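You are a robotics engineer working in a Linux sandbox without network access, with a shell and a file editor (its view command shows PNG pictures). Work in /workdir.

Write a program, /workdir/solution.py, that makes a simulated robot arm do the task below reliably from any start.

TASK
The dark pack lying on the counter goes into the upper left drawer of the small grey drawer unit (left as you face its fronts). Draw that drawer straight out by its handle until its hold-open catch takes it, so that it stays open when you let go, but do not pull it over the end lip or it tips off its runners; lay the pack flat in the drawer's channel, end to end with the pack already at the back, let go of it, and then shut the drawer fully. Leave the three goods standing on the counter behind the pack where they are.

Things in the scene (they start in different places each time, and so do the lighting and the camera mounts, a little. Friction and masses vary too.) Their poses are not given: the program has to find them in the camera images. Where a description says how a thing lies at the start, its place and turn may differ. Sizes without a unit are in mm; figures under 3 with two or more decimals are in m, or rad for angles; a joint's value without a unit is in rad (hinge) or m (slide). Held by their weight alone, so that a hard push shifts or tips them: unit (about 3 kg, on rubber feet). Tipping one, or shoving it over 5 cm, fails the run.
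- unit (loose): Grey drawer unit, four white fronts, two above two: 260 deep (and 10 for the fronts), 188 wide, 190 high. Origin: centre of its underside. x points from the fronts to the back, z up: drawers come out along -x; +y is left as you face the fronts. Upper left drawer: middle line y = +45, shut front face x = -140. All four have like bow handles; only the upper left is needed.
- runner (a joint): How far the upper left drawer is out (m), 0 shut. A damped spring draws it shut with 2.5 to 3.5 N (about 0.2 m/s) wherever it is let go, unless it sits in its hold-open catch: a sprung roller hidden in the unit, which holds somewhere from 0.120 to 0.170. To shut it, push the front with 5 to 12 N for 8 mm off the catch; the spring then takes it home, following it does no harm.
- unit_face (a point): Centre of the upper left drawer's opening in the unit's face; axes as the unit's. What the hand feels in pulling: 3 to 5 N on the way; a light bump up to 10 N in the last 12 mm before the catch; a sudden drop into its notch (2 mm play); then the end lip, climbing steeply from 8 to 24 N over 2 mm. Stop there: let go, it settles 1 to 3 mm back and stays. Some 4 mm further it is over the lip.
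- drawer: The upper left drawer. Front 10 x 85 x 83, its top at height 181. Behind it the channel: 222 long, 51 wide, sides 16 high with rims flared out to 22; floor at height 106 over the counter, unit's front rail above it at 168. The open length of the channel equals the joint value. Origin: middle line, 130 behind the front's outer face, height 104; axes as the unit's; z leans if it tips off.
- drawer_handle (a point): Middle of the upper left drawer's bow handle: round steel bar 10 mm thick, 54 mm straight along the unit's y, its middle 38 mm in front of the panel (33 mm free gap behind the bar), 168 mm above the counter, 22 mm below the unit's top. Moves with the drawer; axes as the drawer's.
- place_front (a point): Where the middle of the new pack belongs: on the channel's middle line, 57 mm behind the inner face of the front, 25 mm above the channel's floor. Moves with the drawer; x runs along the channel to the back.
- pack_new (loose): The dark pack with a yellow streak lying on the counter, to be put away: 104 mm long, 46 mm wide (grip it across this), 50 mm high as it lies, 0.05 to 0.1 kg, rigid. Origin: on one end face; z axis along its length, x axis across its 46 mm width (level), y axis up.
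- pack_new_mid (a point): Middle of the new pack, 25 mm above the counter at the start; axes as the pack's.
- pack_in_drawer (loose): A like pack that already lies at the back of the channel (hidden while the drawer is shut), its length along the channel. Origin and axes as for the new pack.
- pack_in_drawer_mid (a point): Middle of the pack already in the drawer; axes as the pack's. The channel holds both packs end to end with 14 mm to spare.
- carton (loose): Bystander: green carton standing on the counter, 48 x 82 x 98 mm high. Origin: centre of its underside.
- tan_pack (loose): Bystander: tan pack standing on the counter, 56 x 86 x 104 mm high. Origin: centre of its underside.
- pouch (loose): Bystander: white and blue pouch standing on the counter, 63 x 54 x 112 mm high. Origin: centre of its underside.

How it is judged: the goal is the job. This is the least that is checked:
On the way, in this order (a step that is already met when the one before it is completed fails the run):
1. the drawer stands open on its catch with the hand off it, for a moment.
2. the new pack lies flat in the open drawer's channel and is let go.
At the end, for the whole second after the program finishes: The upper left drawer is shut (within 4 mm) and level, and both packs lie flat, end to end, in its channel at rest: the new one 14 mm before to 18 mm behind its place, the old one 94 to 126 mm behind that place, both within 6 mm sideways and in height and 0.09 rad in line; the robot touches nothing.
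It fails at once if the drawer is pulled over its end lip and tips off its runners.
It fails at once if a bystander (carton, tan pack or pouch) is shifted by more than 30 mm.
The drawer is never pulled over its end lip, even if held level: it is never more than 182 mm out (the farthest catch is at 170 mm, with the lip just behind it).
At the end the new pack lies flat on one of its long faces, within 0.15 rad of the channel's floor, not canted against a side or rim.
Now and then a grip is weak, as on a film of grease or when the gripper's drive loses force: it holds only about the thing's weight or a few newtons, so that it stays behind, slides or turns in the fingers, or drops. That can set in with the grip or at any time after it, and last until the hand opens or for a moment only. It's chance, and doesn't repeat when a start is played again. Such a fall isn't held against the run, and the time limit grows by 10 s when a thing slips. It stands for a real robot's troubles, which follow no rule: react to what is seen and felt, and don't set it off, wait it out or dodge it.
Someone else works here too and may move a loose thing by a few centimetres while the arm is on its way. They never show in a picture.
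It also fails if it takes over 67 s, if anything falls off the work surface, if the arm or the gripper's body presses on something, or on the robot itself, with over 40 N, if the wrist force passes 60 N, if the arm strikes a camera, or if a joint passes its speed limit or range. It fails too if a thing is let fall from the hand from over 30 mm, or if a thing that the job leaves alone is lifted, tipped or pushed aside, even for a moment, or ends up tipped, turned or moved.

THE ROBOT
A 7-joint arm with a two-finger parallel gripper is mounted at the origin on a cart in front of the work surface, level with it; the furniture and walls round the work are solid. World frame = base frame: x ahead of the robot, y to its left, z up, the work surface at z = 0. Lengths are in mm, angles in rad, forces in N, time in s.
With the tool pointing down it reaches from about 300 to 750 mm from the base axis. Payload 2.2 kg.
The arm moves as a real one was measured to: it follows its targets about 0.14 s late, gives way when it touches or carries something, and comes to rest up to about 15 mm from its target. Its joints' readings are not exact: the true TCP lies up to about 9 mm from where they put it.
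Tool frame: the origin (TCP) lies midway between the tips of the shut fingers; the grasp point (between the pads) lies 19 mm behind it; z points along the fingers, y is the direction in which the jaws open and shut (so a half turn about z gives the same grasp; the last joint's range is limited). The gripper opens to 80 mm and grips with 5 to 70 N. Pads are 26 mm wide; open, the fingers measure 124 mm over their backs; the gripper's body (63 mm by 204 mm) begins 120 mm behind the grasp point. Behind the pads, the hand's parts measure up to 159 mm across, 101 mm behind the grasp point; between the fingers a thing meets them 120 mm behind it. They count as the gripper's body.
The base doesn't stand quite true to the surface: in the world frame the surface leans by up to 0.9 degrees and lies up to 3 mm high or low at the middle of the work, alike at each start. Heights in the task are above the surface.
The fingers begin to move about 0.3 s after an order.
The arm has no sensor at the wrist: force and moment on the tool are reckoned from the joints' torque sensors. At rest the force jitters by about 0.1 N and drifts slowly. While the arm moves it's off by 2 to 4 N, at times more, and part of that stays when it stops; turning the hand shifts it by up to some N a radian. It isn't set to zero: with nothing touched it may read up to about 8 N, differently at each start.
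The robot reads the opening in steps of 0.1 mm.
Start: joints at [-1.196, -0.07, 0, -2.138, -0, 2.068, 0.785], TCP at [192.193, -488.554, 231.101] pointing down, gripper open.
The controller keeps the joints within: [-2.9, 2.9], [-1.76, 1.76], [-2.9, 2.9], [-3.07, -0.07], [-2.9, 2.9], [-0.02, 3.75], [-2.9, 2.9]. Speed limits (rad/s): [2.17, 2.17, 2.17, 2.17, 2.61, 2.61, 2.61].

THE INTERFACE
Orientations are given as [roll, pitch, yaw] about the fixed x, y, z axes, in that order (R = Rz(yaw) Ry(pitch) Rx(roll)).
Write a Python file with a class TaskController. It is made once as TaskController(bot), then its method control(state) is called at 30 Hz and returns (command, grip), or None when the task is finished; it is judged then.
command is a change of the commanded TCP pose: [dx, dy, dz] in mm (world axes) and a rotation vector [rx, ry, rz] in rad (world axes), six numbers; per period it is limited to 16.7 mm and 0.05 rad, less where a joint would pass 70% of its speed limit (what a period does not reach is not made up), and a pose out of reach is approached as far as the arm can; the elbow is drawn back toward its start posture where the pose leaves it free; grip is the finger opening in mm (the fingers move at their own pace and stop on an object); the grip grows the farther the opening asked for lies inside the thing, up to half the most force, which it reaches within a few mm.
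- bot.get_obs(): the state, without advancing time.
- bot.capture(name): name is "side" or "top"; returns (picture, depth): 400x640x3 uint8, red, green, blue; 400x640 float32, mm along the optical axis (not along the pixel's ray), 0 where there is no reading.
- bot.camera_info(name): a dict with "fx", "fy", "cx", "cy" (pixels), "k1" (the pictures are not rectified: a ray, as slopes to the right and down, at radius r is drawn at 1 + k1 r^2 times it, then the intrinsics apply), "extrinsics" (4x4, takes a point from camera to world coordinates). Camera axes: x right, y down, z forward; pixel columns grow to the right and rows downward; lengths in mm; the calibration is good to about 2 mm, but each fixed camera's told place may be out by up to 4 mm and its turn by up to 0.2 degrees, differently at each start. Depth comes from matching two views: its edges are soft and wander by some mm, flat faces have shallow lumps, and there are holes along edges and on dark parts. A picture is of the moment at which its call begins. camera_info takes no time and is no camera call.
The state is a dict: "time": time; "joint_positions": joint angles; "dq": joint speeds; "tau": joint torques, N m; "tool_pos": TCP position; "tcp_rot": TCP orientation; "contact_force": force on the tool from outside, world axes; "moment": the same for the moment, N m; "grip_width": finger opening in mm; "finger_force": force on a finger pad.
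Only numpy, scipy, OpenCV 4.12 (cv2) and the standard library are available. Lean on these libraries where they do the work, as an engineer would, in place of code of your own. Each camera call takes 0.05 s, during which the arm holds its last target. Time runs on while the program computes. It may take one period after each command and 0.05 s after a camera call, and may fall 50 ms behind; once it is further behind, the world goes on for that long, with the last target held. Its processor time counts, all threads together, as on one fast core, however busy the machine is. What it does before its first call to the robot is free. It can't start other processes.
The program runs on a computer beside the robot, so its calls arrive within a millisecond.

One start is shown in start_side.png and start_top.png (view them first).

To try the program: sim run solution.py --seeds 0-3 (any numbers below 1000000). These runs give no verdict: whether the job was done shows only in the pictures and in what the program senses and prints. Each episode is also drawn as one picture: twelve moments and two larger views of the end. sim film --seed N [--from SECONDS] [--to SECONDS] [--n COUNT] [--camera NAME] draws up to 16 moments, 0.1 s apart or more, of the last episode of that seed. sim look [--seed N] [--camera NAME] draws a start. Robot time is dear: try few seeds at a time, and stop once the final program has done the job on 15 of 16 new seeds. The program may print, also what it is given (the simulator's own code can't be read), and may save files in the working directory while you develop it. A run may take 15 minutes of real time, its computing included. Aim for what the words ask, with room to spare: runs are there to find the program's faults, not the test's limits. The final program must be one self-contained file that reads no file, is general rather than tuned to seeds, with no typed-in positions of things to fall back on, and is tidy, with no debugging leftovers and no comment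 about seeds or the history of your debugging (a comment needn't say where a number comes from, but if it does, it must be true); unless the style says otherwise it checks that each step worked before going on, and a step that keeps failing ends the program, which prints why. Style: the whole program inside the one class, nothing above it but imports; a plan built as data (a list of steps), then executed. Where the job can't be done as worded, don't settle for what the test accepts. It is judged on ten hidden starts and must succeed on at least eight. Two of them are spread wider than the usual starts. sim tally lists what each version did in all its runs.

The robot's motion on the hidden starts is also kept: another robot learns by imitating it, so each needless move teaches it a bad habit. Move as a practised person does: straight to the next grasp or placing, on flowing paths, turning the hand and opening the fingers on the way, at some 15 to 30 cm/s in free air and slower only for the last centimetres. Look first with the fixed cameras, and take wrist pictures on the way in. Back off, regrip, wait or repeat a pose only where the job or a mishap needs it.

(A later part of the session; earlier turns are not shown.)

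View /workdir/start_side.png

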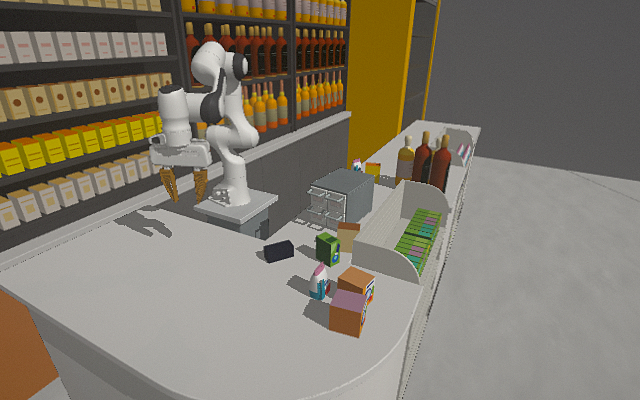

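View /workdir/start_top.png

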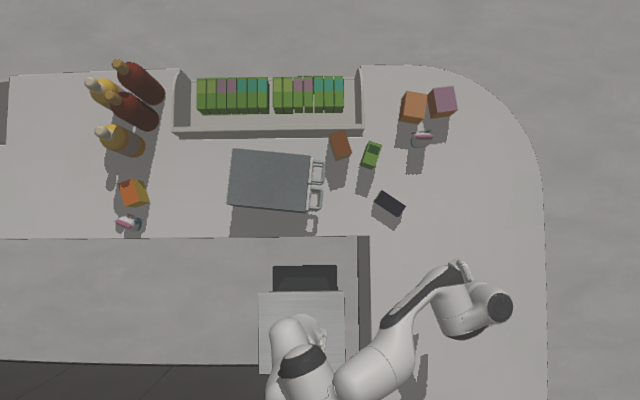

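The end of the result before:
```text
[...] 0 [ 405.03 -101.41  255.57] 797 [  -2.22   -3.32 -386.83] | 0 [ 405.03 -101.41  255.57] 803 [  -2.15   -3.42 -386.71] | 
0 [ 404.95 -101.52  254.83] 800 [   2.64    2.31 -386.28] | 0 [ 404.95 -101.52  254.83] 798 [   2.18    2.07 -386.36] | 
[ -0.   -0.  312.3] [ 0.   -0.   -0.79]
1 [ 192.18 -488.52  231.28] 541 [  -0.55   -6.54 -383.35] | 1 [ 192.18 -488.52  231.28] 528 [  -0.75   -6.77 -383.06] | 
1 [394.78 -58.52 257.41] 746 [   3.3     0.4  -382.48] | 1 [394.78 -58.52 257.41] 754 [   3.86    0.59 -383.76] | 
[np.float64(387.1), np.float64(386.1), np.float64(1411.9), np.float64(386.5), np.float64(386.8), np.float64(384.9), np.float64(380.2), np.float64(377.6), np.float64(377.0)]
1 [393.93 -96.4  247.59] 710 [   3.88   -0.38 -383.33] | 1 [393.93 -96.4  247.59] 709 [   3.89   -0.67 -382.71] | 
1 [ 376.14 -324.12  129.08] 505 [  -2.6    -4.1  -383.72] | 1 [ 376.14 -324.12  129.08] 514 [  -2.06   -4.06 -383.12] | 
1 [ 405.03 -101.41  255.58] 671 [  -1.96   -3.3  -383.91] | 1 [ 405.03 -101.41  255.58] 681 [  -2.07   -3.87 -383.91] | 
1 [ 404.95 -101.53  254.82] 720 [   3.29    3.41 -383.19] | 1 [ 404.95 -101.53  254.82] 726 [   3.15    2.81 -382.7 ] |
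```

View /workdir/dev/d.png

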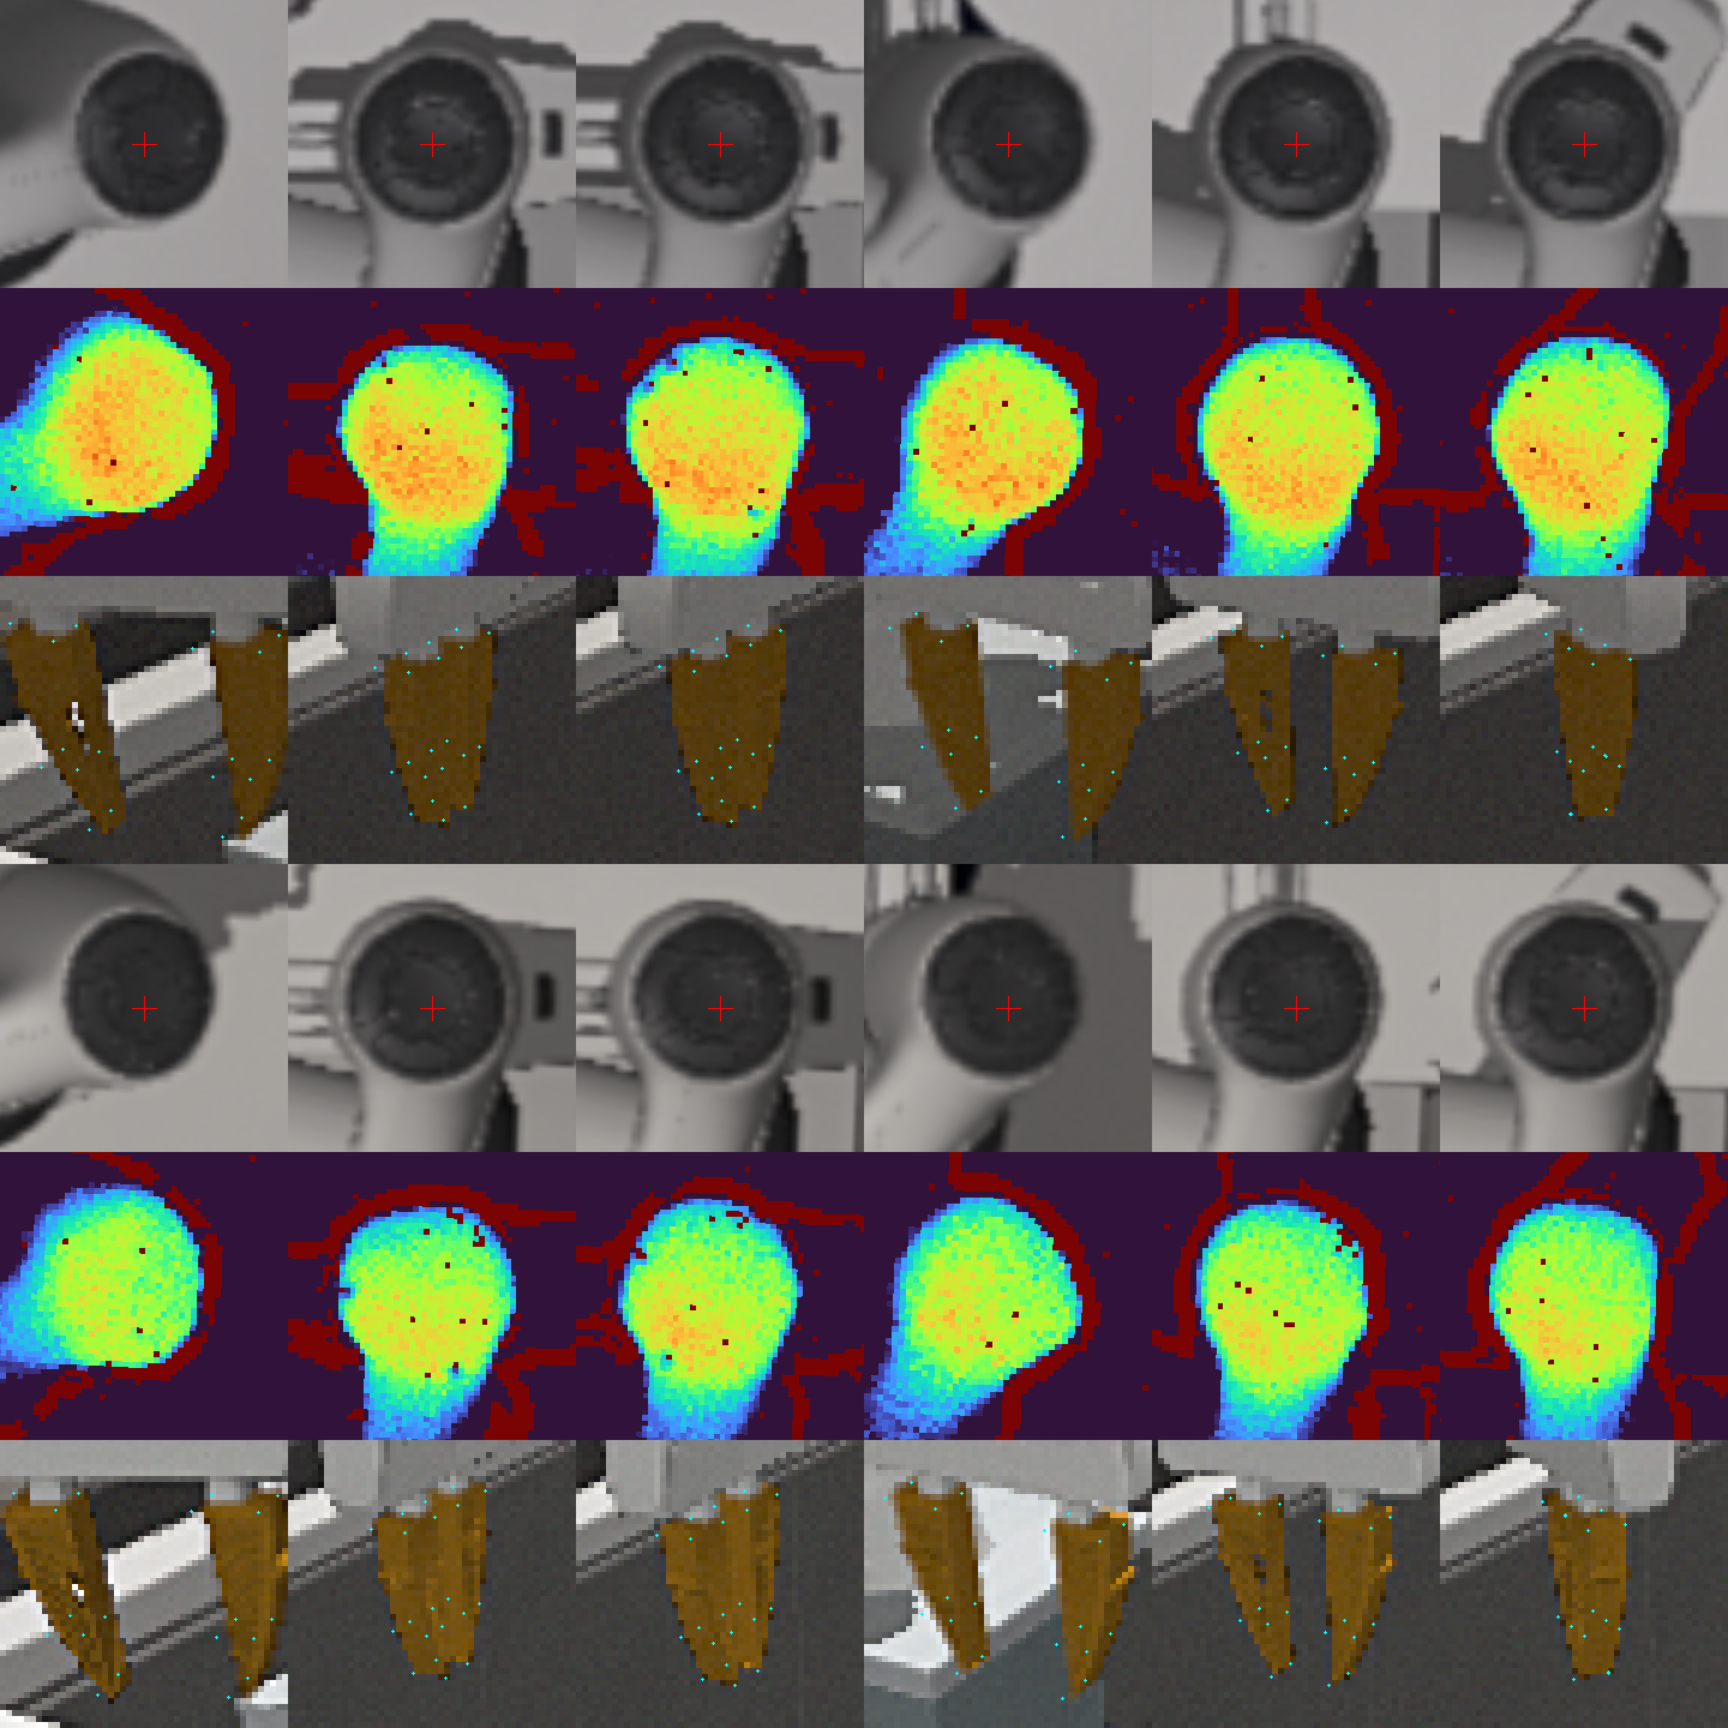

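```bash
cd /workdir; cat > solution.py <<'E'
import itertools
from types import SimpleNamespace

import cv2
import numpy as np
from scipy.optimize import least_squares
from scipy.spatial.transform import Rotation


class TaskController:
    """Opens the upper left drawer, lays the dark pack in its channel and shuts the drawer.

    All planning is done in the counter frame: the top camera's world, levelled so that the
    counter is z = 0. The side camera and the arm's readings are registered to that frame from
    the pictures. A pose is [x, y, z, roll, pitch, yaw]; a frame is its 4x4 matrix. The pack's
    frame lies at its middle, x along its length and z up. Units are mm, rad, N and s.
    """

    # Drawer unit, in its own frame.
    UNIT_SIZE = (260.0, 188.0, 190.0)
    FACE_X, FRONT_X, BAR_X = -130.0, -140.0, -178.0
    CHANNEL_Y, FLOOR_Z, RIM_Z, BAR_Z, FRONT_TOP_Z = 45.0, 106.0, 128.0, 168.0, 181.0
    NEAREST_CATCH, FARTHEST_CATCH = 120.0, 170.0
    PACK_SIZE = (104.0, 46.0, 50.0)

    # Arm: modified Denavit-Hartenberg rows (a, d, alpha in quarter turns).
    LINKS = ((0, 333, 0), (0, 0, -1), (0, 316, 1), (82.5, 0, 1), (-82.5, 384, -1), (0, 0, 1), (88, 0, 1))
    # Sections of a finger: (distance from the tip, half width, thickness).
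    FINGER = ((0.0, 9.0, 4.0), (45.0, 12.0, 21.0), (112.0, 13.0, 38.0))
    # Dark cap on the wrist: (offset from the last axis, distance from the TCP, slope, two radii).
    CAP = (2.0, 385.0, 0.2, 34.0, 33.0)

    SPEED, TURN_RATE = 190.0, 0.9    # mean speeds of a stroke in free air
    GRASP_DEPTH = 22.0               # fingertips below the pack's top; keeps them over the rims
    MAP_CORNER, MAP_CELL, MAP_SHAPE = np.array([100.0, -800.0]), 4.0, (200, 350)
    MAX_TRIES = 4

    # ------------------------------------------------------------------ plan

    def __init__(self, bot):
        self.bot = bot
        self.state = bot.get_obs()
        self.cameras = {name: self._camera(bot.camera_info(name)) for name in ("top", "side")}
        self.levelling = np.eye(4)
        # Errors of the seven joint readings and of the base's place, with their covariance.
        self.arm_error = np.zeros(10)
        self.arm_cov = np.diag([0.004] * 7 + [4.0, 4.0, 3.0]) ** 2
        self.unit = self.pack = self.held = None
        self.opening = 0.0
        self.pull_limit = 8.5

        self.hand = self.home = self._pose(self._hand_frame(self.state))
        self.origin, self.strokes, self.drift = self.hand.copy(), [], np.zeros(6)
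        self.sent, self.expected, self.last_reference = (self.hand.copy() for _ in range(3))
        self.trim, self.stiff_axes = np.zeros(6), np.eye(3)
        self.clock, self.last_time = 0.0, None
        self.grip = 80.0
        self.job = self._execute()

    def _build_plan(self):
        """Steps as (name, action, step to go back to if it fails)."""
        plan = [
            ("grip the handle", self._grip_handle, "grip the handle"),
            ("pull to the catch", self._pull_drawer, "grip the handle"),
            ("pick up the pack", self._pick_pack, "pick up the pack"),
            ("lay the pack in", self._lay_pack, "pick up the pack"),
            ("shut the drawer", self._shut_drawer, "shut the drawer"),
        ]
        if self._choose_grasp(self.FARTHEST_CATCH, roomy=True) is None:
            plan[:0] = [
                ("take the pack from the drawer's way", self._pick_pack, "take the pack from the drawer's way"),
                ("set the pack aside", self._set_pack_aside, "take the pack from the drawer's way"),
            ]
        return plan

    def _execute(self):
        """Runs the plan. An action returns nothing, or the reason why it failed."""
        trouble = self._survey()
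        if trouble:
            print(f"Stopped: {trouble}.")
            return
        plan = self._build_plan()
        names = [name for name, _, _ in plan]
        failures = dict.fromkeys(names, 0)
        index = 0
        while index < len(plan):
            name, action, back = plan[index]
            trouble = yield from action()
            if not trouble:
                index += 1
                continue
            failures[name] += 1
            if failures[name] == self.MAX_TRIES:
                print(f"Stopped: could not {name}: {trouble}.")
                return
            print(f"Step '{name}' failed: {trouble}.")
            index = names.index(back)
        print("Done: the pack is in the drawer and the drawer is shut.")

    def control(self, state):
        self.state = state
        self.hand = self._pose(self._hand_frame(state), self.hand[5])
        try:
            next(self.job)
        except StopIteration:
            return None
        return self._servo(), self.grip

    #STEPS

    # ------------------------------------------------------------------ scene

    def _survey(self):
        """First look: levels the counter, finds the things, registers the side camera and the arm."""
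        top, side = self._look("top"), self._look("side")
        self._level_counter(top)
        if not self._find_unit(top):
            return "the drawer unit is not to be seen"
        if not self._find_pack([top]):
            return "the dark pack is not to be seen"
        self._register_side_camera(side)
        self._register_hand(top)
        self._register_hand(side)
        self._map_counter(top)
        self.hand = self._pose(self._hand_frame(self.state))
        self.trim = self.sent - self.hand
        self.origin, self.expected, self.last_reference = (self.hand.copy() for _ in range(3))

    def _level_counter(self, top):
        points = self._cloud(top, np.s_[::3, ::3]).reshape(-1, 3)
        points = points[(points[:, 0] > 250) & (np.hypot(points[:, 0], points[:, 1]) < 800)]
        design, plane = np.c_[points[:, :2], np.ones(len(points))], np.zeros(3)
        for band in (20.0, 9.0, 6.0):
            near = abs(points[:, 2] - design @ plane) < band
            plane = np.linalg.lstsq(design[near], points[near, 2], rcond=None)[0]
        self.levelling = np.linalg.inv(self._frame([0, 0, plane[2], plane[1], -plane[0], 0]))
        for camera in self.cameras.values():
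            camera.frame = self.levelling @ camera.frame

    def _find_unit(self, top):
        """The unit's top is the plateau of its size; the handles tell which end is the front."""
        length, width, height = self.UNIT_SIZE
        points = self._cloud(top)
        level = (abs(points[..., 2] - height) < 10) & (points[..., 0] > 250)
        mask = cv2.morphologyEx(level.astype(np.uint8), cv2.MORPH_CLOSE, np.ones((3, 3)))
        mask = cv2.morphologyEx(mask, cv2.MORPH_OPEN, np.ones((9, 9)))
        count, labels, stats, _ = cv2.connectedComponentsWithStats(mask)
        if count < 2:
            return False
        plateau = points[level & (labels == 1 + stats[1:, cv2.CC_STAT_AREA].argmax())]
        centre, sides, yaw = self._rectangle(plateau)
        if abs(sides[0] - length) > 35 or abs(sides[1] - width) > 30:
            return False
        unit = np.array([*centre, 0, 0, 0, yaw])
        x, y, z = self._into(unit, points[abs(points[..., 2] - self.BAR_Z) < 25]).T
        handles = (abs(y) < width / 2) & (abs(abs(x) + self.BAR_X) < 25)
        if np.sum(x[handles] > 0) > np.sum(x[handles] < 0):
            unit[5] += np.pi
        self.unit = unit
        return self._track_unit(top)

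    def _track_unit(self, top, reaches=(5, 2.5, 2)):
        spread = np.array([30, 30, 0, 0, 0, 0.2])
        unit, quality = self._fit_pose([top], self._unit_shape(), self.unit, spread, reaches)
        if quality > 0.4:
            self.unit = unit
        return quality > 0.4

    def _find_pack(self, views):
        """Tries every dark, raised blob of about the pack's size and keeps the best outline fit."""
        best, best_quality = None, 0.5
        for view in views:
            points = self._cloud(view)
            x, y, z = np.moveaxis(self._into(self.unit, points), -1, 0)
            on_unit = (x > self.FRONT_X - 8) & (x < 145) & (abs(y) < 109)
            at_hand = (z > 18) & (z < 200) & (points[..., 0] > 200) & ~on_unit
            at_hand &= np.hypot(points[..., 0], points[..., 1]) < 800
            red, green, blue = cv2.split(view.picture)
            dark = (green < 72) & (cv2.subtract(cv2.max(red, green), blue) < 10)
            mask = (dark & (at_hand | (view.depth == 0))).astype(np.uint8)
            mask = cv2.morphologyEx(mask, cv2.MORPH_OPEN, np.ones((3, 3)))
            _, labels, stats, _ = cv2.connectedComponentsWithStats(mask)
            areas = stats[:, cv2.CC_STAT_AREA]
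            for label in np.flatnonzero((areas > 100) & (areas < 1500)):
                blob = (labels == label)
                if np.sum(blob & at_hand) < 15:
                    continue
                for guess in self._pack_guesses(view, blob, np.percentile(z[blob & at_hand], 80)):
                    pack, quality = self._fit_pack(views, guess, (5, 2.5, 2))
                    if quality > best_quality:
                        best, best_quality = pack, quality
        if best is not None:
            self.pack = best
        return best is not None

    def _pack_guesses(self, view, blob, top_z):
        half = self.PACK_SIZE[2] / 2
        z = half if top_z < 75 else top_z - half
        rays = view.camera.rays[blob] @ view.camera.frame[:3, :3].T
        eye = view.camera.frame[:3, 3]
        centre, sides, yaw = self._rectangle(eye + rays * (z - eye[2]) / rays[:, 2:])
        if view.name == "top":
            return [np.array([*centre, z, 0, 0, yaw])] if 60 < sides[0] < 140 and 30 < sides[1] < 85 else []
        return [np.array([*centre, z, 0, 0, yaw + turn]) for turn in (0, -0.8, 0.8, 1.6)]

    def _fit_pack(self, views, guess, reaches):
        on_counter = guess[2] < 35
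        spread = np.array([30, 30, 0, 0, 0, 0.5] if on_counter else [15, 15, 8, 0.1, 0.1, 0.2])
        return self._fit_pose(views, self._pack_shape(), guess, spread, reaches)

    def _register_side_camera(self, side):
        """Turns the side camera so that it sees the unit and the pack where the top camera does."""
        eye = side.camera.frame[:3, 3]

        def swing(turn):
            frame = np.eye(4)
            frame[:3, :3] = Rotation.from_rotvec(turn).as_matrix()
            frame[:3, 3] = eye - frame[:3, :3] @ eye
            return frame

        turn, cov = np.zeros(3), np.eye(3) * 0.005 ** 2
        for shape, pose in ((self._unit_shape(), self.unit), (self._pack_shape(), self.pack)):
            frame = self._frame(pose)
            fit = self._fit([side], shape, lambda x: swing(x) @ frame, turn, cov, (4, 2, 2))
            if fit.quality > 0.4:
                turn, cov = fit.x, fit.cov
        side.camera.frame = swing(-turn) @ side.camera.frame

    def _register_hand(self, view):
        """Kalman update of the arm's errors from the wrist cap (top) or the fingers (side)."""
        shape = self._cap_shape(view.state) if view.name == "top" else self._finger_shape(view.state)
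        cov = self.arm_cov + np.diag([0.0005] * 7 + [0.5] * 3) ** 2
        fit = self._fit([view], shape, self._hand_model(view.state), self.arm_error, cov, (4, 2))
        if fit.quality > 0.3:
            self.arm_error, self.arm_cov = fit.x, fit.cov

    # ------------------------------------------------------------------ outline fitting

    def _unit_shape(self):
        def unlike(profile):
            return np.linalg.norm(profile - profile[:, :2].mean(1, keepdims=True), axis=2)

        length, width, height = self.UNIT_SIZE
        return SimpleNamespace(bodies=[self._corners((length, width, 0)) + [0, 0, height]], unlike=unlike,
                               inside=25, contrast=10, spacing=4, keep=None)

    def _pack_shape(self):
        def unlike(profile):
            behind_finger = profile[..., 0] - profile[..., 2] > 45
            return np.where(behind_finger, np.nan, profile[..., :2].mean(2))

        return SimpleNamespace(bodies=[self._corners(self.PACK_SIZE)], unlike=unlike,
                               inside=75, contrast=12, spacing=2, keep=None)

    def _cap_shape(self, state):
        offset, distance, slope, along, across = self.CAP
        angles = np.linspace(0, 2 * np.pi, 32, endpoint=False)
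        rim = np.c_[offset + along * np.cos(angles), across * np.sin(angles),
                    slope * along * np.cos(angles) - distance]
        rim = Rotation.from_euler("z", np.pi / 4 - state["joint_positions"][6]).apply(rim)
        return SimpleNamespace(bodies=[rim], unlike=lambda profile: profile.mean(2),
                               inside=90, contrast=12, spacing=2, keep=None)

    def _finger_shape(self, state):
        finger = np.array([(x, state["grip_width"] / 2 + y, -back) for back, half, thick in self.FINGER
                           for x in (-half, half) for y in (0, thick)])
        return SimpleNamespace(bodies=[finger, finger * [1, -1, 1]],
                               unlike=lambda profile: 200 - profile[..., 0] + profile[..., 2],
                               inside=155, contrast=22, spacing=2, keep=lambda points: points[:, 2] > -95)

    def _outline(self, view, shape, frame):
        """Samples the silhouettes of a shape's convex bodies: body points and outward image normals."""
        points, normals = [], []
        for body in shape.bodies:
            pixels = self._project(view.camera, self._apply(frame, body))
            hull = cv2.convexHull(pixels.astype(np.float32), returnPoints=False).ravel()
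            for a, b in zip(hull, np.roll(hull, -1)):
                du, dv = pixels[b] - pixels[a]
                length = np.hypot(du, dv)
                count = int(length / shape.spacing + 0.5)
                if count:
                    points.append(body[a] + np.outer((np.arange(count) + 0.5) / count, body[b] - body[a]))
                    normals.append(np.tile([dv / length, -du / length], (count, 1)))
        points, normals = np.vstack(points), np.vstack(normals)
        keep = shape.keep(points) if shape.keep else slice(None)
        return points[keep], normals[keep]

    def _edges(self, view, shape, frame, reach):
        """Searches across the outline, up to `reach` pixels, for where the shape's look ends."""
        points, normals = self._outline(view, shape, frame)
        world = self._apply(frame, points)
        pixels = self._project(view.camera, world)
        steps = np.arange(-reach - 1.5, reach + 2.6, 0.5)
        comb = (pixels[:, None] + steps[:, None] * normals[:, None]).astype(np.float32)
        unlike = shape.unlike(cv2.remap(view.picture, comb, None, cv2.INTER_LINEAR).astype(float))
        rise = np.nan_to_num(np.gradient(unlike, 0.5, axis=1)).clip(0)
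        rows = np.arange(len(points))[:, None]
        merit = np.nan_to_num(rise / (unlike - 0.5 * rise + 40)) * (1 - 0.3 * abs(steps) / reach)
        peak = 3 + merit[:, 3:-5].argmax(1)[:, None]
        peak += rise[rows, peak + np.arange(3)].argmax(1)[:, None]
        window = peak + np.arange(-2, 3)
        offsets = (rise[rows, window] * steps[window]).sum(1) / (rise[rows, window].sum(1) + 1e-9)
        before, after = unlike[rows, peak - 3][:, 0], unlike[rows, peak + 3][:, 0]
        beyond = cv2.remap(view.depth, comb[rows, peak + 3], None, cv2.INTER_NEAREST)[:, 0]
        hidden = (beyond > 0) & (beyond < (world - view.camera.frame[:3, 3]) @ view.camera.frame[:3, 2] - 50)
        found = (before < shape.inside) & (after - before > shape.contrast) & ~hidden
        targets = (pixels * normals).sum(1) + offsets
        return SimpleNamespace(camera=view.camera, points=points[found], normals=normals[found],
                               targets=targets[found], share=1 / len(points))

    def _misfit(self, edges, frame):
        pixels = self._project(edges.camera, self._apply(frame, edges.points))
        return (pixels * edges.normals).sum(1) - edges.targets

    def _fit(self, views, shape, model, prior, cov, reaches):
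        """Fits the parameters of `model`, which gives the shape's frame, to the edges in the views.

        The quality is the share of the outline that lies on an edge, in the better view.
        """
        root, x = np.linalg.cholesky(cov), np.zeros(len(prior))
        for reach in reaches:
            frame = model(prior + root @ x)
            found = [self._edges(view, shape, frame, reach) for view in views]

            def residuals(x):
                frame = model(prior + root @ x)
                misfit = np.concatenate([self._misfit(edges, frame) for edges in found])
                return np.r_[misfit / (1 + (misfit / (0.3 * reach)) ** 2) ** 0.375, x]

            result = least_squares(residuals, x, method="lm", max_nfev=6, xtol=1e-2, ftol=1e-2)
            x = result.x
        frame = model(prior + root @ x)
        quality = max(np.sum(abs(self._misfit(edges, frame)) < 0.8) * edges.share for edges in found)
        return SimpleNamespace(x=prior + root @ x, quality=quality,
                               cov=root @ np.linalg.inv(result.jac.T @ result.jac) @ root.T)

    def _fit_pose(self, views, shape, guess, spread, reaches, base=np.eye(4)):
        """Fits the coordinates of a pose that have a spread; the pose is relative to `base`."""
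        free = np.eye(6)[:, spread > 0]
        fit = self._fit(views, shape, lambda x: base @ self._frame(guess + free @ x),
                        np.zeros(free.shape[1]), np.diag(spread[spread > 0] ** 2.0), reaches)
        return guess + free @ fit.x, fit.quality

    # ------------------------------------------------------------------ cameras and geometry

    @staticmethod
    def _camera(info):
        matrix = np.array([[info["fx"], 0, info["cx"]], [0, info["fy"], info["cy"]], [0, 0, 1]])
        pixels = np.mgrid[:640, :400].T.reshape(-1, 1, 2).astype(np.float32)
        slopes = cv2.undistortPoints(pixels, matrix, np.array([info["k1"], 0, 0, 0])).reshape(400, 640, 2)
        return SimpleNamespace(focal=np.diag(matrix)[:2], centre=matrix[:2, 2], k1=info["k1"],
                               frame=np.array(info["extrinsics"], float),
                               rays=np.dstack([slopes, np.ones((400, 640), np.float32)]))

    def _look(self, name):
        state = self.bot.get_obs()
        picture, depth = self.bot.capture(name)
        return SimpleNamespace(name=name, camera=self.cameras[name], picture=picture, depth=depth, state=state)

    @staticmethod
    def _cloud(view, part=np.s_[:, :]):
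        """One point per pixel; a pixel without depth gives the camera's own place."""
        return cv2.transform(view.camera.rays[part] * view.depth[part][..., None], view.camera.frame[:3])

    @staticmethod
    def _project(camera, points):
        local = (points - camera.frame[:3, 3]) @ camera.frame[:3, :3]
        slopes = local[:, :2] / local[:, 2:]
        return slopes * (1 + camera.k1 * (slopes ** 2).sum(1, keepdims=True)) * camera.focal + camera.centre

    def _hand_model(self, state):
        """The tool's frame as a function of the arm's errors."""
        link, axes, pivots = np.eye(4), [], []
        for (a, d, quarter), angle in zip(self.LINKS, state["joint_positions"]):
            link = link @ self._frame([a, 0, 0, quarter * np.pi / 2, 0, 0]) @ self._frame([0, 0, d, 0, 0, angle])
            axes.append(link[:3, 2])
            pivots.append(link[:3, 3])
        axes = np.array(axes)
        levers = np.vstack([np.cross(axes, state["tool_pos"] - np.array(pivots)), np.eye(3)])
        told = self.levelling @ self._frame([*state["tool_pos"], *state["tcp_rot"]])

        def model(error):
            frame = told.copy()
            frame[:3, :3] = cv2.Rodrigues(error[:7] @ axes)[0] @ told[:3, :3]
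            frame[:3, 3] += error @ levers
            return frame

        return model

    def _hand_frame(self, state):
        return self._hand_model(state)(self.arm_error)

    @staticmethod
    def _frame(pose):
        frame = np.eye(4)
        frame[:3, :3] = Rotation.from_euler("xyz", pose[3:]).as_matrix()
        frame[:3, 3] = pose[:3]
        return frame

    @staticmethod
    def _pose(frame, yaw_near=0.0):
        """The pose of a frame, with the roll of a downward tool near pi and the yaw near `yaw_near`."""
        roll, pitch, yaw = Rotation.from_matrix(frame[:3, :3]).as_euler("xyz")
        return np.r_[frame[:3, 3], (roll + np.pi / 2) % (2 * np.pi) - np.pi / 2, pitch,
                     (yaw - yaw_near + np.pi) % (2 * np.pi) - np.pi + yaw_near]

    @staticmethod
    def _apply(frame, points):
        return points @ frame[:3, :3].T + frame[:3, 3]

    def _into(self, pose, points):
        frame = self._frame(pose)
        return (points - frame[:3, 3]) @ frame[:3, :3]

    @staticmethod
    def _corners(size):
        return np.array(list(itertools.product((-0.5, 0.5), repeat=3))) * size

    @staticmethod
    def _rectangle(points):
        """Centre, sides (long one first) and direction of the long side of the points' outline."""
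        centre, sides, angle = cv2.minAreaRect(points[:, :2].astype(np.float32))
        return centre, sorted(sides, reverse=True), np.radians(angle + 90 * (sides[0] < sides[1]))
E
cd dev; cat > off.py <<'E'
import sys,pickle,glob,time,numpy as np,cv2
sys.path.insert(0,'/workdir')
from solution import TaskController as TC
np.set_printoptions(precision=2,suppress=True,linewidth=200)
class Bot:
    def __init__(s,d): s.d=d
    def get_obs(s): return s.d['obs']
    def capture(s,n): return s.d[n][0]
    def camera_info(s,n): return s.d[n+'_i']
class C(TC):
    Q=[]
    def _map_counter(s,t): pass
    def _fit(s,*a):
        t=time.time();f=super()._fit(*a);s.Q.append('%.2f/%.0f'%(f.quality,1e3*(time.time()-t)));return f
def draw(c,view,shape,frame,k=6,size=50):
    e=c._edges(view,shape,frame,2);p,n=c._outline(view,shape,frame);uv=c._project(view.camera,c._apply(frame,p));m=uv.mean(0).astype(int)-size
    im=cv2.resize(cv2.copyMakeBorder(view.picture,200,200,200,200,0)[m[1]+200:m[1]+2*size+200,m[0]+200:m[0]+2*size+200,::-1],None,fx=k,fy=k,interpolation=cv2.INTER_NEAREST)
    for q in uv: cv2.circle(im,tuple(((q-m+.5)*k).astype(int).tolist()),1,(0,0,255),-1)
    u=c._project(view.camera,c._apply(frame,e.points))-c._misfit(e,frame)[:,None]*e.normals
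    for q in u: cv2.circle(im,tuple(((q-m+.5)*k).astype(int).tolist()),1,(0,255,0),-1)
    return cv2.resize(im,(320,320),interpolation=cv2.INTER_AREA)
if __name__=='__main__':
  ims=[]
  for f in sorted(glob.glob('cap*.pkl')):
    d=pickle.load(open(f,'rb'));c=C(Bot(d));c.Q=[];t=time.time();r=c._survey();t=time.time()-t
    top,side=c._look('top'),c._look('side')
    print(f,r,'%.2f'%t,c.unit[[0,1,5]],c.pack[[0,1,5]] if c.pack is not None else 0,*c.Q,'d',(c.hand-c._pose(c.levelling@c._frame([*d['obs']['tool_pos'],*d['obs']['tcp_rot']])))[:3],end=' ')
    if r: print();continue
    print(c._fit_pack([side],c.pack,(2,2))[0][[0,1,5]]-c.pack[[0,1,5]],c._fit_pose([side],c._unit_shape(),c.unit,np.array([30,30,0,0,0,.2]),(2,2))[0][[0,1,5]]-c.unit[[0,1,5]])
    H=c._hand_frame(top.state)
    ims.append(np.hstack([draw(c,top,c._unit_shape(),c._frame(c.unit),4,55),draw(c,side,c._unit_shape(),c._frame(c.unit),5,35),draw(c,top,c._pack_shape(),c._frame(c.pack),8,20),draw(c,side,c._pack_shape(),c._frame(c.pack),8,20),draw(c,top,c._cap_shape(top.state),H,8,20),draw(c,side,c._finger_shape(top.state),H,5,32)]))
  cv2.imwrite('d.png',np.vstack([ims[i] for i in (2,8,15,18,20)]))
E
OMP_NUM_THREADS=1 python3 off.py
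```

View /workdir/dev/d.png

```text
cap0.pkl None 0.05 [539.07 203.58   1.59] [ 417.7  -395.82    2.27] 0.77/6 1.00/5 0.88/4 1.00/4 0.97/5 0.75/4 d [4.75 1.4  1.93] [-0.32  0.68 -0.  ] [-0.36 -1.47  0.  ]
cap1.pkl None 0.05 [571.63 283.25   1.41] [ 437.36 -382.64    2.77] 0.79/5 1.00/5 0.85/4 1.00/4 1.00/6 0.78/5 d [ 5.08  4.77 -4.7 ] [-0.08  0.41 -0.01] [-2.27 -2.09  0.01]
cap2.pkl None 0.05 [577.39 251.72   1.73] [ 448.87 -355.21    1.91] 0.96/5 0.90/6 0.67/4 1.00/3 0.97/6 0.80/5 d [-0.06  6.55 -2.44] [ 0.13 -1.23 -0.  ] [0.92 4.79 0.  ]
cap3.pkl None 0.04 [548.24 159.     1.37] [ 460.8  -358.56    0.25] 0.60/5 1.00/4 0.86/3 0.94/3 1.00/6 0.73/5 d [ 4.37  4.58 -4.38] [-0.46  1.08  0.  ] [-0.77 -1.97  0.  ]
cap385054.pkl None 0.05 [474.93 332.1    1.4 ] [ 341.13 -338.6     1.9 ] 0.76/5 0.98/5 0.88/4 0.82/4 0.97/6 0.83/5 d [ 3.96  7.88 -4.24] [-0.38 -2.16  0.01] [ 2.72  3.39 -0.  ]
cap387422.pkl None 0.05 [531.46 158.29   1.66] [ 482.43 -277.51    0.58] 0.85/5 1.00/5 0.75/4 0.98/3 1.00/6 0.48/5 d [ 6.56  5.34 -2.4 ] [-0.13  0.06  0.  ] [-0.16 -1.44 -0.  ]
cap389937.pkl None 0.04 [538.84 239.64   1.67] [ 411.1  -354.57    1.47] 0.82/4 1.00/4 0.87/3 0.93/3 1.00/5 0.56/4 d [ 0.83  1.04 -0.55] [-0.07 -0.04 -0.01] [0.37 0.01 0.  ]
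cap390060.pkl None 0.04 [583.78 257.73   1.5 ] [ 428.4  -267.64    2.05] 0.71/5 1.00/4 0.85/3 0.97/3 0.97/5 0.80/5 d [ 0.92  0.46 -0.55] [ 0.31 -0.06 -0.  ] [-0.58 -0.57 -0.  ]
cap390847.pkl None 0.04 [573.65 260.8    1.7 ] [ 524.67 -248.96    0.33] 0.73/5 1.00/4 0.77/4 0.93/3 0.97/6 0.85/5 d [ 1.8   5.75 -0.91] [-0.05 -1.1   0.  ] [ 0.76  4.94 -0.01]
cap392818.pkl None 0.05 [490.62  91.12   1.38] [ 458.61 -351.89    2.26] 0.65/5 1.00/4 0.63/4 0.95/3 0.97/5 0.69/5 d [-2.44  0.61 -2.32] [ 0.28 -0.24  0.01] [1.96 0.36 0.02]
cap393205.pkl None 0.05 [550.1  158.48   1.39] [ 554.42 -363.89    3.09] 0.78/6 1.00/5 0.86/4 0.77/4 0.97/6 0.78/5 d [ 2.15  4.41 -2.75] [-0.79  0.92  0.01] [-0.03 -2.14  0.  ]
cap395149.pkl None 0.05 [581.85 291.72   1.4 ] [ 431.1  -327.74    3.17] 0.52/5 0.90/5 0.79/4 1.00/3 0.94/7 0.81/6 d [ 4.46  7.73 -5.8 ] [-0.38 -0.5   0.02] [ 1.67  2.45 -0.01]
cap396799.pkl None 0.05 [530.37 160.12   1.44] [ 425.95 -439.05    0.71] 0.80/6 1.00/5 0.82/4 1.00/4 1.00/7 0.73/6 d [ 2.26  7.83 -2.13] [ 0.06  0.11 -0.  ] [-0.72 -1.67 -0.  ]
cap399788.pkl None 0.05 [547.1  143.45   1.51] [ 502.64 -381.12    0.16] 0.80/5 1.00/5 0.82/4 0.91/4 1.00/5 0.80/5 d [5.61 3.02 3.69] [ 0.28  0.14 -0.  ] [-0.23 -0.97  0.01]
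cap4.pkl None 0.05 [504.04 162.23   1.37] [ 369.53 -369.21    0.37] 0.82/5 1.00/5 0.77/3 0.91/3 1.00/6 0.80/4 d [ 1.25  4.05 -2.42] [ 0.13 -0.23 -0.  ] [-0.01  0.94  0.01]
cap403622.pkl None 0.05 [537.09  95.91   1.43] [ 450.59 -169.      2.42] 0.71/5 1.00/5 0.59/4 0.26/3 1.00/6 0.73/5 d [ 3.64  5.61 -0.54] [-0.06  1.39  0.04] [-0.08 -0.38 -0.  ]
cap412605.pkl None 0.05 [524.71 215.17   1.51] [ 425.86 -197.73    1.42] 0.79/6 1.00/5 0.78/4 0.97/3 0.97/6 0.85/5 d [-1.3   4.17 -3.37] [-0.08  0.25 -0.01] [-0.12 -0.65 -0.01]
cap413824.pkl None 0.05 [592.12 219.67   1.4 ] [ 509.95 -320.06    2.77] 0.79/6 1.00/5 0.88/4 0.93/4 0.97/7 0.73/5 d [5.58 7.61 0.38] [-1.1   0.8  -0.01] [ 0.26 -1.19  0.  ]
cap414680.pkl None 0.04 [587.86 145.29   1.47] [ 567.55 -260.17    1.25] 0.85/5 0.98/4 0.86/3 0.79/3 1.00/6 0.78/6 d [4.4  5.12 1.69] [-0.21 -0.71  0.  ] [0.6  1.04 0.  ]
cap417050.pkl None 0.04 [596.36 198.73   1.46] [ 496.9  -364.03    1.13] 0.74/4 1.00/5 0.88/3 0.91/3 1.00/6 0.76/5 d [ 5.29  5.44 -2.15] [-0.36  0.27 -0.  ] [ 0.53 -0.71  0.  ]
cap421050.pkl None 0.04 [595.3  238.77   1.57] [ 401.44 -312.36    2.71] 0.68/4 1.00/5 0.62/3 0.95/3 1.00/5 0.81/4 d [ 2.05 -1.74  1.56] [ 0.42 -0.27 -0.  ] [-0.07  0.05 -0.  ]
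cap5.pkl None 0.04 [532.67 301.82   1.4 ] [ 391.96 -364.62    2.75] 0.69/5 1.00/5 0.85/3 0.98/3 1.00/6 0.41/5 d [-2.28  5.08 -1.39] [ 0.76 -1.29  0.01] [0.44 1.81 0.  ]
/workdir/solution.py:298: RuntimeWarning: divide by zero encountered in divide
  merit = np.nan_to_num(rise / (unlike - 0.5 * rise + 40)) * (1 - 0.3 * abs(steps) / reach)
```

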